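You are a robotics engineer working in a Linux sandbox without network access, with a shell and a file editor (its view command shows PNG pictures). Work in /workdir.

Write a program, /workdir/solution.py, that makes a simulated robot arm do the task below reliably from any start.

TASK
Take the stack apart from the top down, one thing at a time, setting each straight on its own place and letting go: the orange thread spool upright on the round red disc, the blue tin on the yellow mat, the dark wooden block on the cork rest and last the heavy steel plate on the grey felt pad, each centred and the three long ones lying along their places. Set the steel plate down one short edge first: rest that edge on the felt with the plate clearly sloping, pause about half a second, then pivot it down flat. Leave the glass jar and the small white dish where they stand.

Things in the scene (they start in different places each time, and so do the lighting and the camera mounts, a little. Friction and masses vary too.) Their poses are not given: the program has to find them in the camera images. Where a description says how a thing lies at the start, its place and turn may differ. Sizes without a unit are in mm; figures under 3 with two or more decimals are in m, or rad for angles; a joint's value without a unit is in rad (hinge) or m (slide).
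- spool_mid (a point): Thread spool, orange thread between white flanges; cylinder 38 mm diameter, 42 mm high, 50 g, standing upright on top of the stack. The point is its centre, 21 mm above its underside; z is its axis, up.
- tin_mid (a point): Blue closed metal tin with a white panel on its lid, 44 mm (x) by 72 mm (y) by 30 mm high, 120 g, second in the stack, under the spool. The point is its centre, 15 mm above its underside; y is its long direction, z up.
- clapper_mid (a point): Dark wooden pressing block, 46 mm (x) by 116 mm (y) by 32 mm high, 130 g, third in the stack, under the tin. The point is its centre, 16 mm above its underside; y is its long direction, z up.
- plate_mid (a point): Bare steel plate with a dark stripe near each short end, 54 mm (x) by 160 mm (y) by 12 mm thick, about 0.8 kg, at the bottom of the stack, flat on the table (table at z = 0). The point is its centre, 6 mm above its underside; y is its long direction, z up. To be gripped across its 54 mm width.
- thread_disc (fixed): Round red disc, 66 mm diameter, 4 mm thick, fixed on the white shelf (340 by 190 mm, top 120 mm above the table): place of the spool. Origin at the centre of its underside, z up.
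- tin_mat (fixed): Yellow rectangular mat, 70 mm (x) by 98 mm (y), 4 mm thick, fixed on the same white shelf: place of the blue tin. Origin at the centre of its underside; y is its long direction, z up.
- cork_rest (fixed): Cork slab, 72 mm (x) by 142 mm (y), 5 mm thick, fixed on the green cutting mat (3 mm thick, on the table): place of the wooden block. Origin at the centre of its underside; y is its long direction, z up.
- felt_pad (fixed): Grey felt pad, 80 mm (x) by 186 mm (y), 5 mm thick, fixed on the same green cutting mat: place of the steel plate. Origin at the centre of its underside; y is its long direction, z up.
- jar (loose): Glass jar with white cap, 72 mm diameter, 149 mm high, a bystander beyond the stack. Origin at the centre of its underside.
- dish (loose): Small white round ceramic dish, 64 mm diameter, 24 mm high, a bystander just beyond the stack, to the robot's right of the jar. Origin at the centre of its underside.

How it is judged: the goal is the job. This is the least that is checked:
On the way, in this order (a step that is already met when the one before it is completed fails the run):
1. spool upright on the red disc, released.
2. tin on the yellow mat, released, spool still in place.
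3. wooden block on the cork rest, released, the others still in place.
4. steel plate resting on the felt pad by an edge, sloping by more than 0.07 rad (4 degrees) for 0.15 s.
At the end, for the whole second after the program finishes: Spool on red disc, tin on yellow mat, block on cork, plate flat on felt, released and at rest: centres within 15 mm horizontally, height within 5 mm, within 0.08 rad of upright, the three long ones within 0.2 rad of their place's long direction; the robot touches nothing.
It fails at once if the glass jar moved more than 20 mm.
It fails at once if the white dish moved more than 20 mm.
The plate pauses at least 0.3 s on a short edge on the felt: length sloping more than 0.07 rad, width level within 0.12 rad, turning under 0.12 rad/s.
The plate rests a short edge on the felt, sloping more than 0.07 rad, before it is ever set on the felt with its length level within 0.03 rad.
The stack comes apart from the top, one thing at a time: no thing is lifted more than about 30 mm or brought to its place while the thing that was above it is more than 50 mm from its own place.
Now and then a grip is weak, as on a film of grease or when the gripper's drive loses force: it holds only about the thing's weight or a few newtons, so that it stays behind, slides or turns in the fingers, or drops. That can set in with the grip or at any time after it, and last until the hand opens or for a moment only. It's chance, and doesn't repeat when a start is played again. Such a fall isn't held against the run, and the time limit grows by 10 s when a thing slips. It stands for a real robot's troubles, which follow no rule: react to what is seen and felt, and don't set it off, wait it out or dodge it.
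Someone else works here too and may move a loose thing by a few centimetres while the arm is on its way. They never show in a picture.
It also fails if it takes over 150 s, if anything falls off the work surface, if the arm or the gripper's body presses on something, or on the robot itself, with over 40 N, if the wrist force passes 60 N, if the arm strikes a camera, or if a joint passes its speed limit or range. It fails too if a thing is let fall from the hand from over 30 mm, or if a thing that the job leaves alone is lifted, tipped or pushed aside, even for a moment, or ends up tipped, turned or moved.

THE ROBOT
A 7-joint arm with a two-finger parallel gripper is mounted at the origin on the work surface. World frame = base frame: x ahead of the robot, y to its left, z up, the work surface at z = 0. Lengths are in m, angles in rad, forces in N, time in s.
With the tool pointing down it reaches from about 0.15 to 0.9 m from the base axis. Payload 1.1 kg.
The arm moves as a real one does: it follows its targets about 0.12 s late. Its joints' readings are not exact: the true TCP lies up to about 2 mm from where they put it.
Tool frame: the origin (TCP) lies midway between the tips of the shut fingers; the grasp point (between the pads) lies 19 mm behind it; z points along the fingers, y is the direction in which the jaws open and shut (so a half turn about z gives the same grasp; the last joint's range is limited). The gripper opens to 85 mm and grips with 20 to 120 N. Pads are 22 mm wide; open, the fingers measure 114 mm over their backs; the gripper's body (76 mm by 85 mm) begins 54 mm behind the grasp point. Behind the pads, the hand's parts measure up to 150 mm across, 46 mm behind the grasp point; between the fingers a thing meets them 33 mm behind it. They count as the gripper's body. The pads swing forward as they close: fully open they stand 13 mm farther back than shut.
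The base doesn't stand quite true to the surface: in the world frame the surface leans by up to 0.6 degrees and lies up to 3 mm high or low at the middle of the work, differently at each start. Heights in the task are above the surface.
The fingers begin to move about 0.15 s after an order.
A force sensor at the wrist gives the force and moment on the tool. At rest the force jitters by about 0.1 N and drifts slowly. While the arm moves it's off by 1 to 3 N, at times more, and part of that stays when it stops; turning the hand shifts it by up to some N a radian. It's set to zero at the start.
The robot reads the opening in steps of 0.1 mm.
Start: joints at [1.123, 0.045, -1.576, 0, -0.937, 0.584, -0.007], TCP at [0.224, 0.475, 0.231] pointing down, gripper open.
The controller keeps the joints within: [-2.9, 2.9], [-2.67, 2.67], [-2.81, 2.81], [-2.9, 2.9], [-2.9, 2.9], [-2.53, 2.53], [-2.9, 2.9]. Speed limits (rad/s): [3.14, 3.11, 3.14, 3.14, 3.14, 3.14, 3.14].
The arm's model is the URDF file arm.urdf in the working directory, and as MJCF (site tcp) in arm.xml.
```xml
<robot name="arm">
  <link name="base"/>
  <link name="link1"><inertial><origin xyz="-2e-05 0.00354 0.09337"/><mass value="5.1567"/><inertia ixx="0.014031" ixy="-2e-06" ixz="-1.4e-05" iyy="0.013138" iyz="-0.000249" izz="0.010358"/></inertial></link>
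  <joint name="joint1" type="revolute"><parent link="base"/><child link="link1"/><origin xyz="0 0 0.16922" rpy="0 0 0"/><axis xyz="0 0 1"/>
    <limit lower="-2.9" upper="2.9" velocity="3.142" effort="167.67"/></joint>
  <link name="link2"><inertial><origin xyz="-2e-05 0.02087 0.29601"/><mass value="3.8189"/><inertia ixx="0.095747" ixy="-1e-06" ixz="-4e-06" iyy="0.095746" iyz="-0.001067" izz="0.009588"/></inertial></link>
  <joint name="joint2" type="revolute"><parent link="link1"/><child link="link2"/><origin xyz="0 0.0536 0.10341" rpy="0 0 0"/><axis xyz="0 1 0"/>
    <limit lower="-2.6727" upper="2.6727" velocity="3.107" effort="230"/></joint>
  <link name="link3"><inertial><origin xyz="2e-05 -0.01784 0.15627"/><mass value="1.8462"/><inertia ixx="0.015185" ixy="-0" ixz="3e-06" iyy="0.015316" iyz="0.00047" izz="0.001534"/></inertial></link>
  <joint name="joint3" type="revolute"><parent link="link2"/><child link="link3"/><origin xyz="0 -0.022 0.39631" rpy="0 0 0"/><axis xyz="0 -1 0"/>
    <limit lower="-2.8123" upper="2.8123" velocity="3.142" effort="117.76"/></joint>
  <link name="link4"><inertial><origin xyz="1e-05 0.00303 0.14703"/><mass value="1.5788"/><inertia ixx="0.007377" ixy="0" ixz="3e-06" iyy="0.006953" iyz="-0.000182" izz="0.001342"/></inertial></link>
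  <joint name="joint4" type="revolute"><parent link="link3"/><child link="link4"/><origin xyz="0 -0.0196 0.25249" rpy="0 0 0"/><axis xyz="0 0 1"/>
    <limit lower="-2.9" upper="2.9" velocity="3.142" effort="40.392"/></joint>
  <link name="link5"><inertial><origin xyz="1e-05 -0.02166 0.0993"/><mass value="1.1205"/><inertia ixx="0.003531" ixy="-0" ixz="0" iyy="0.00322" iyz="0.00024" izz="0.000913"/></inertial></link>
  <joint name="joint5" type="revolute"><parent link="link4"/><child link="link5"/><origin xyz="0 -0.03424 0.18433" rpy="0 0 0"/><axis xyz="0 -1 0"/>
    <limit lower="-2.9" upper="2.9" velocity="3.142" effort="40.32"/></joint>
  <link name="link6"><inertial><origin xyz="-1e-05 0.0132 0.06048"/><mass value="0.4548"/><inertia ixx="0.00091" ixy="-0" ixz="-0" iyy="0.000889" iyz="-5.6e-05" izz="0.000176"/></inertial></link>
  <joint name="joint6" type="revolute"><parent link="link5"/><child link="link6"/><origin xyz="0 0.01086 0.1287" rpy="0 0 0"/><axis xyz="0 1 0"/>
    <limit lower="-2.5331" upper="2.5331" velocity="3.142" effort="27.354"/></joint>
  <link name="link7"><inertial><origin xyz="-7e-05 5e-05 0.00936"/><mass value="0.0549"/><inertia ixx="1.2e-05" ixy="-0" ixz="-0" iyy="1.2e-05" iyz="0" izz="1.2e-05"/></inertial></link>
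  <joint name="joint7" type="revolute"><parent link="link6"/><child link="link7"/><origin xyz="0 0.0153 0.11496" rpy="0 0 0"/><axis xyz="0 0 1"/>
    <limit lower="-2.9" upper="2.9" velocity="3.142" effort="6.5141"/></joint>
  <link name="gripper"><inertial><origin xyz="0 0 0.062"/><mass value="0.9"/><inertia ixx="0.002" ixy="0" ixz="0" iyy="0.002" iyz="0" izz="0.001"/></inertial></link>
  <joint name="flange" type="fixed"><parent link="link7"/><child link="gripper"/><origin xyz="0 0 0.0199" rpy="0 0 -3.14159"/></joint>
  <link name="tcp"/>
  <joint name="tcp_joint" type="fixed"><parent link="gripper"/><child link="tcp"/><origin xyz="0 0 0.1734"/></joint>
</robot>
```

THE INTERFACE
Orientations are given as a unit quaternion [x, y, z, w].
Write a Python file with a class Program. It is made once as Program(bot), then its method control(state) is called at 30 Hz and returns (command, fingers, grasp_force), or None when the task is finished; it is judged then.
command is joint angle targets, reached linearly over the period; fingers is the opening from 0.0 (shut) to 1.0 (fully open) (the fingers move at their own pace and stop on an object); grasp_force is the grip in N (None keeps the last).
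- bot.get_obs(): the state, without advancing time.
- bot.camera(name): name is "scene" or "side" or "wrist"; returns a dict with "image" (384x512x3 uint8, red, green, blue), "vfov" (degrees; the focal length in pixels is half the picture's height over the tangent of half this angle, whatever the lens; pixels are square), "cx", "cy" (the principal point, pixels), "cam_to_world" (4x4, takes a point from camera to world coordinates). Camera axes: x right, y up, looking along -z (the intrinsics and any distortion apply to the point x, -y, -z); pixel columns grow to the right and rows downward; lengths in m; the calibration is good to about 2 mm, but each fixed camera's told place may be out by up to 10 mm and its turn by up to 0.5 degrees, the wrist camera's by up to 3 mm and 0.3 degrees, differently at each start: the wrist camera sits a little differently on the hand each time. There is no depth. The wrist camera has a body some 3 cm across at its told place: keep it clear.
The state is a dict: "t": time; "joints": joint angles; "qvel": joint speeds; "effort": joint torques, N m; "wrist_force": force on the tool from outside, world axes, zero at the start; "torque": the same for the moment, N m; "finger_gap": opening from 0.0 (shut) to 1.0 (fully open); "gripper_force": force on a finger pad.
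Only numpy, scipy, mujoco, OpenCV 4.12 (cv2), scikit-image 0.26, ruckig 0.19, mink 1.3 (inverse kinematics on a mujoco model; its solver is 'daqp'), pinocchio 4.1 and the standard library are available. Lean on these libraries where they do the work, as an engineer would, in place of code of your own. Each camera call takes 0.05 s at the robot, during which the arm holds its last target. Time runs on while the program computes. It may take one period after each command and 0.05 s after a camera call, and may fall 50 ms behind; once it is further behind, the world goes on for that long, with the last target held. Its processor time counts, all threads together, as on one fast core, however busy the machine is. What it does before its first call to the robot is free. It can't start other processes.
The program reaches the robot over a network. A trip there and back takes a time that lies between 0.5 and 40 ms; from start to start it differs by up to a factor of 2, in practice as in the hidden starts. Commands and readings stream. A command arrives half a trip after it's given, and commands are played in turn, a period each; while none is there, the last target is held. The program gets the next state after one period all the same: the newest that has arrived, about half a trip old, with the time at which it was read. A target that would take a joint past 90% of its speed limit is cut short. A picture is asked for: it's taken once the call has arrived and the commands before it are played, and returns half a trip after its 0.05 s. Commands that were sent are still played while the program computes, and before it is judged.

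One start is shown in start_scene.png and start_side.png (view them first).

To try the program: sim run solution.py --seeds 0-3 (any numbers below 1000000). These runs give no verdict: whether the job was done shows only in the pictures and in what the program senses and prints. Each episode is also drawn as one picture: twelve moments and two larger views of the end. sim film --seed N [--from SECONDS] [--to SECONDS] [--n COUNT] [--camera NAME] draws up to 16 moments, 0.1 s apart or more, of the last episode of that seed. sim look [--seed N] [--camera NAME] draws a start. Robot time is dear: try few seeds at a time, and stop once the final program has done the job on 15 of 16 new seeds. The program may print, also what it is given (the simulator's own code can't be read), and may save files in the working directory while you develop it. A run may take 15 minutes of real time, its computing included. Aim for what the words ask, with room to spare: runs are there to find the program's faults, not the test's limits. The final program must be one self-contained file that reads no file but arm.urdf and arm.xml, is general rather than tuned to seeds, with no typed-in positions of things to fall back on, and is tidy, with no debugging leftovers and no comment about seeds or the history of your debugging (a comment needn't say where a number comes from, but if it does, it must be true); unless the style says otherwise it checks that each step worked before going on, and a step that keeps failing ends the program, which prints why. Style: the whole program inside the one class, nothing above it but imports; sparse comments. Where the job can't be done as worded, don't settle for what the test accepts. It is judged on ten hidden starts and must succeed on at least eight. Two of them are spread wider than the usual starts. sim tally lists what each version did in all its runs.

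View /workdir/start_scene.png

View /workdir/start_side.png

```bash
cd /workdir; ls -la; cat arm.xml; sim --help; sim run --help; sim look --help; sim film --help; nproc
```

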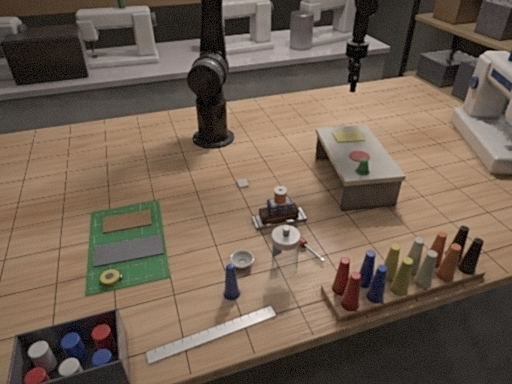

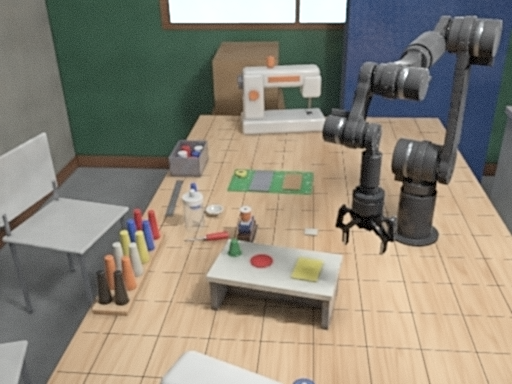

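```text
total 628
drwxr-xr-x  3 agent agent   4096 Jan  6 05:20 .
drwxr-xr-x 23 root  root    4096 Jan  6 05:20 ..
-rw-r--r--  1 agent agent   3468 Jan  1  1970 arm.urdf
-rw-r--r--  1 agent agent   2405 Jan  1  1970 arm.xml
drwxr-xr-x  2 agent agent   4096 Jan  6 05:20 pics
-rw-r--r--  1 agent agent 317363 Jan  1  1970 start_scene.png
-rw-r--r--  1 agent agent 299318 Jan  1  1970 start_side.png
<mujoco model="arm">
  <compiler angle="radian" eulerseq="XYZ"/>
  <worldbody>
    <body name="link1" pos="0 0 0.16922" euler="0 0 0">
      <joint name="joint1" axis="0 0 1" range="-2.9 2.9" armature="4.3"/>
      <inertial pos="-2e-05 0.00354 0.09337" mass="5.1567" fullinertia="0.014031 0.013138 0.010358 -2e-06 -1.4e-05 -0.000249"/>
      <body name="link2" pos="0 0.0536 0.10341" euler="0 0 0">
        <joint name="joint2" axis="0 1 0" range="-2.6727 2.6727" armature="7.18"/>
        <inertial pos="-2e-05 0.02087 0.29601" mass="3.8189" fullinertia="0.095747 0.095746 0.009588 -1e-06 -4e-06 -0.001067"/>
        <body name="link3" pos="0 -0.022 0.39631" euler="0 0 0">
          <joint name="joint3" axis="0 -1 0" range="-2.8123 2.8123" armature="2.51"/>
          <inertial pos="2e-05 -0.01784 0.15627" mass="1.8462" fullinertia="0.015185 0.015316 0.001534 -0 3e-06 0.00047"/>
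          <body name="link4" pos="0 -0.0196 0.25249" euler="0 0 0">
            <joint name="joint4" axis="0 0 1" range="-2.9 2.9" armature="0.595"/>
            <inertial pos="1e-05 0.00303 0.14703" mass="1.5788" fullinertia="0.007377 0.006953 0.001342 0 3e-06 -0.000182"/>
            <body name="link5" pos="0 -0.03424 0.18433" euler="0 0 0">
              <joint name="joint5" axis="0 -1 0" range="-2.9 2.9" armature="0.262"/>
              <inertial pos="1e-05 -0.02166 0.0993" mass="1.1205" fullinertia="0.003531 0.00322 0.000913 -0 0 0.00024"/>
              <body name="link6" pos="0 0.01086 0.1287" euler="0 0 0">
                <joint name="joint6" axis="0 1 0" range="-2.5331 2.5331" armature="0.147"/>
                <inertial pos="-1e-05 0.0132 0.06048" mass="0.4548" fullinertia="0.00091 0.000889 0.000176 -0 -0 -5.6e-05"/>
                <body name="link7" pos="0 0.0153 0.11496" euler="0 0 0">
                  <joint name="joint7" axis="0 0 1" range="-2.9 2.9" armature="0.0121"/>
                  <inertial pos="-7e-05 5e-05 0.00936" mass="0.0549" fullinertia="1.2e-05 1.2e-05 1.2e-05 -0 -0 0"/>
                  <body name="gripper" pos="0 0 0.0199" euler="0 0 -3.14159">
                    <inertial pos="0 0 0.062" mass="0.9" diaginertia="0.002 0.002 0.001"/>
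                    <site name="tcp" pos="0 0 0.1734"/>
                  </body>
                </body>
              </body>
            </body>
          </body>
        </body>
      </body>
    </body>
  </worldbody>
</mujoco>usage: sim [-h] {run,look,film,tally} ...

positional arguments:
  {run,look,film,tally}

options:
  -h, --help            show this help message and exit
usage: sim run [-h] [--seeds SEEDS] [--film] program

positional arguments:
  program

options:
  -h, --help     show this help message and exit
  --seeds SEEDS
  --film
usage: sim look [-h] [--seed SEED] [--camera CAMERA]

options:
  -h, --help       show this help message and exit
  --seed SEED
  --camera CAMERA
usage: sim film [-h] [--seed SEED] [--from START] [--to STOP] [--n N]
                [--camera CAMERA]

options:
  -h, --help       show this help message and exit
  --seed SEED
  --from START
  --to STOP
  --n N
  --camera CAMERA
4
```

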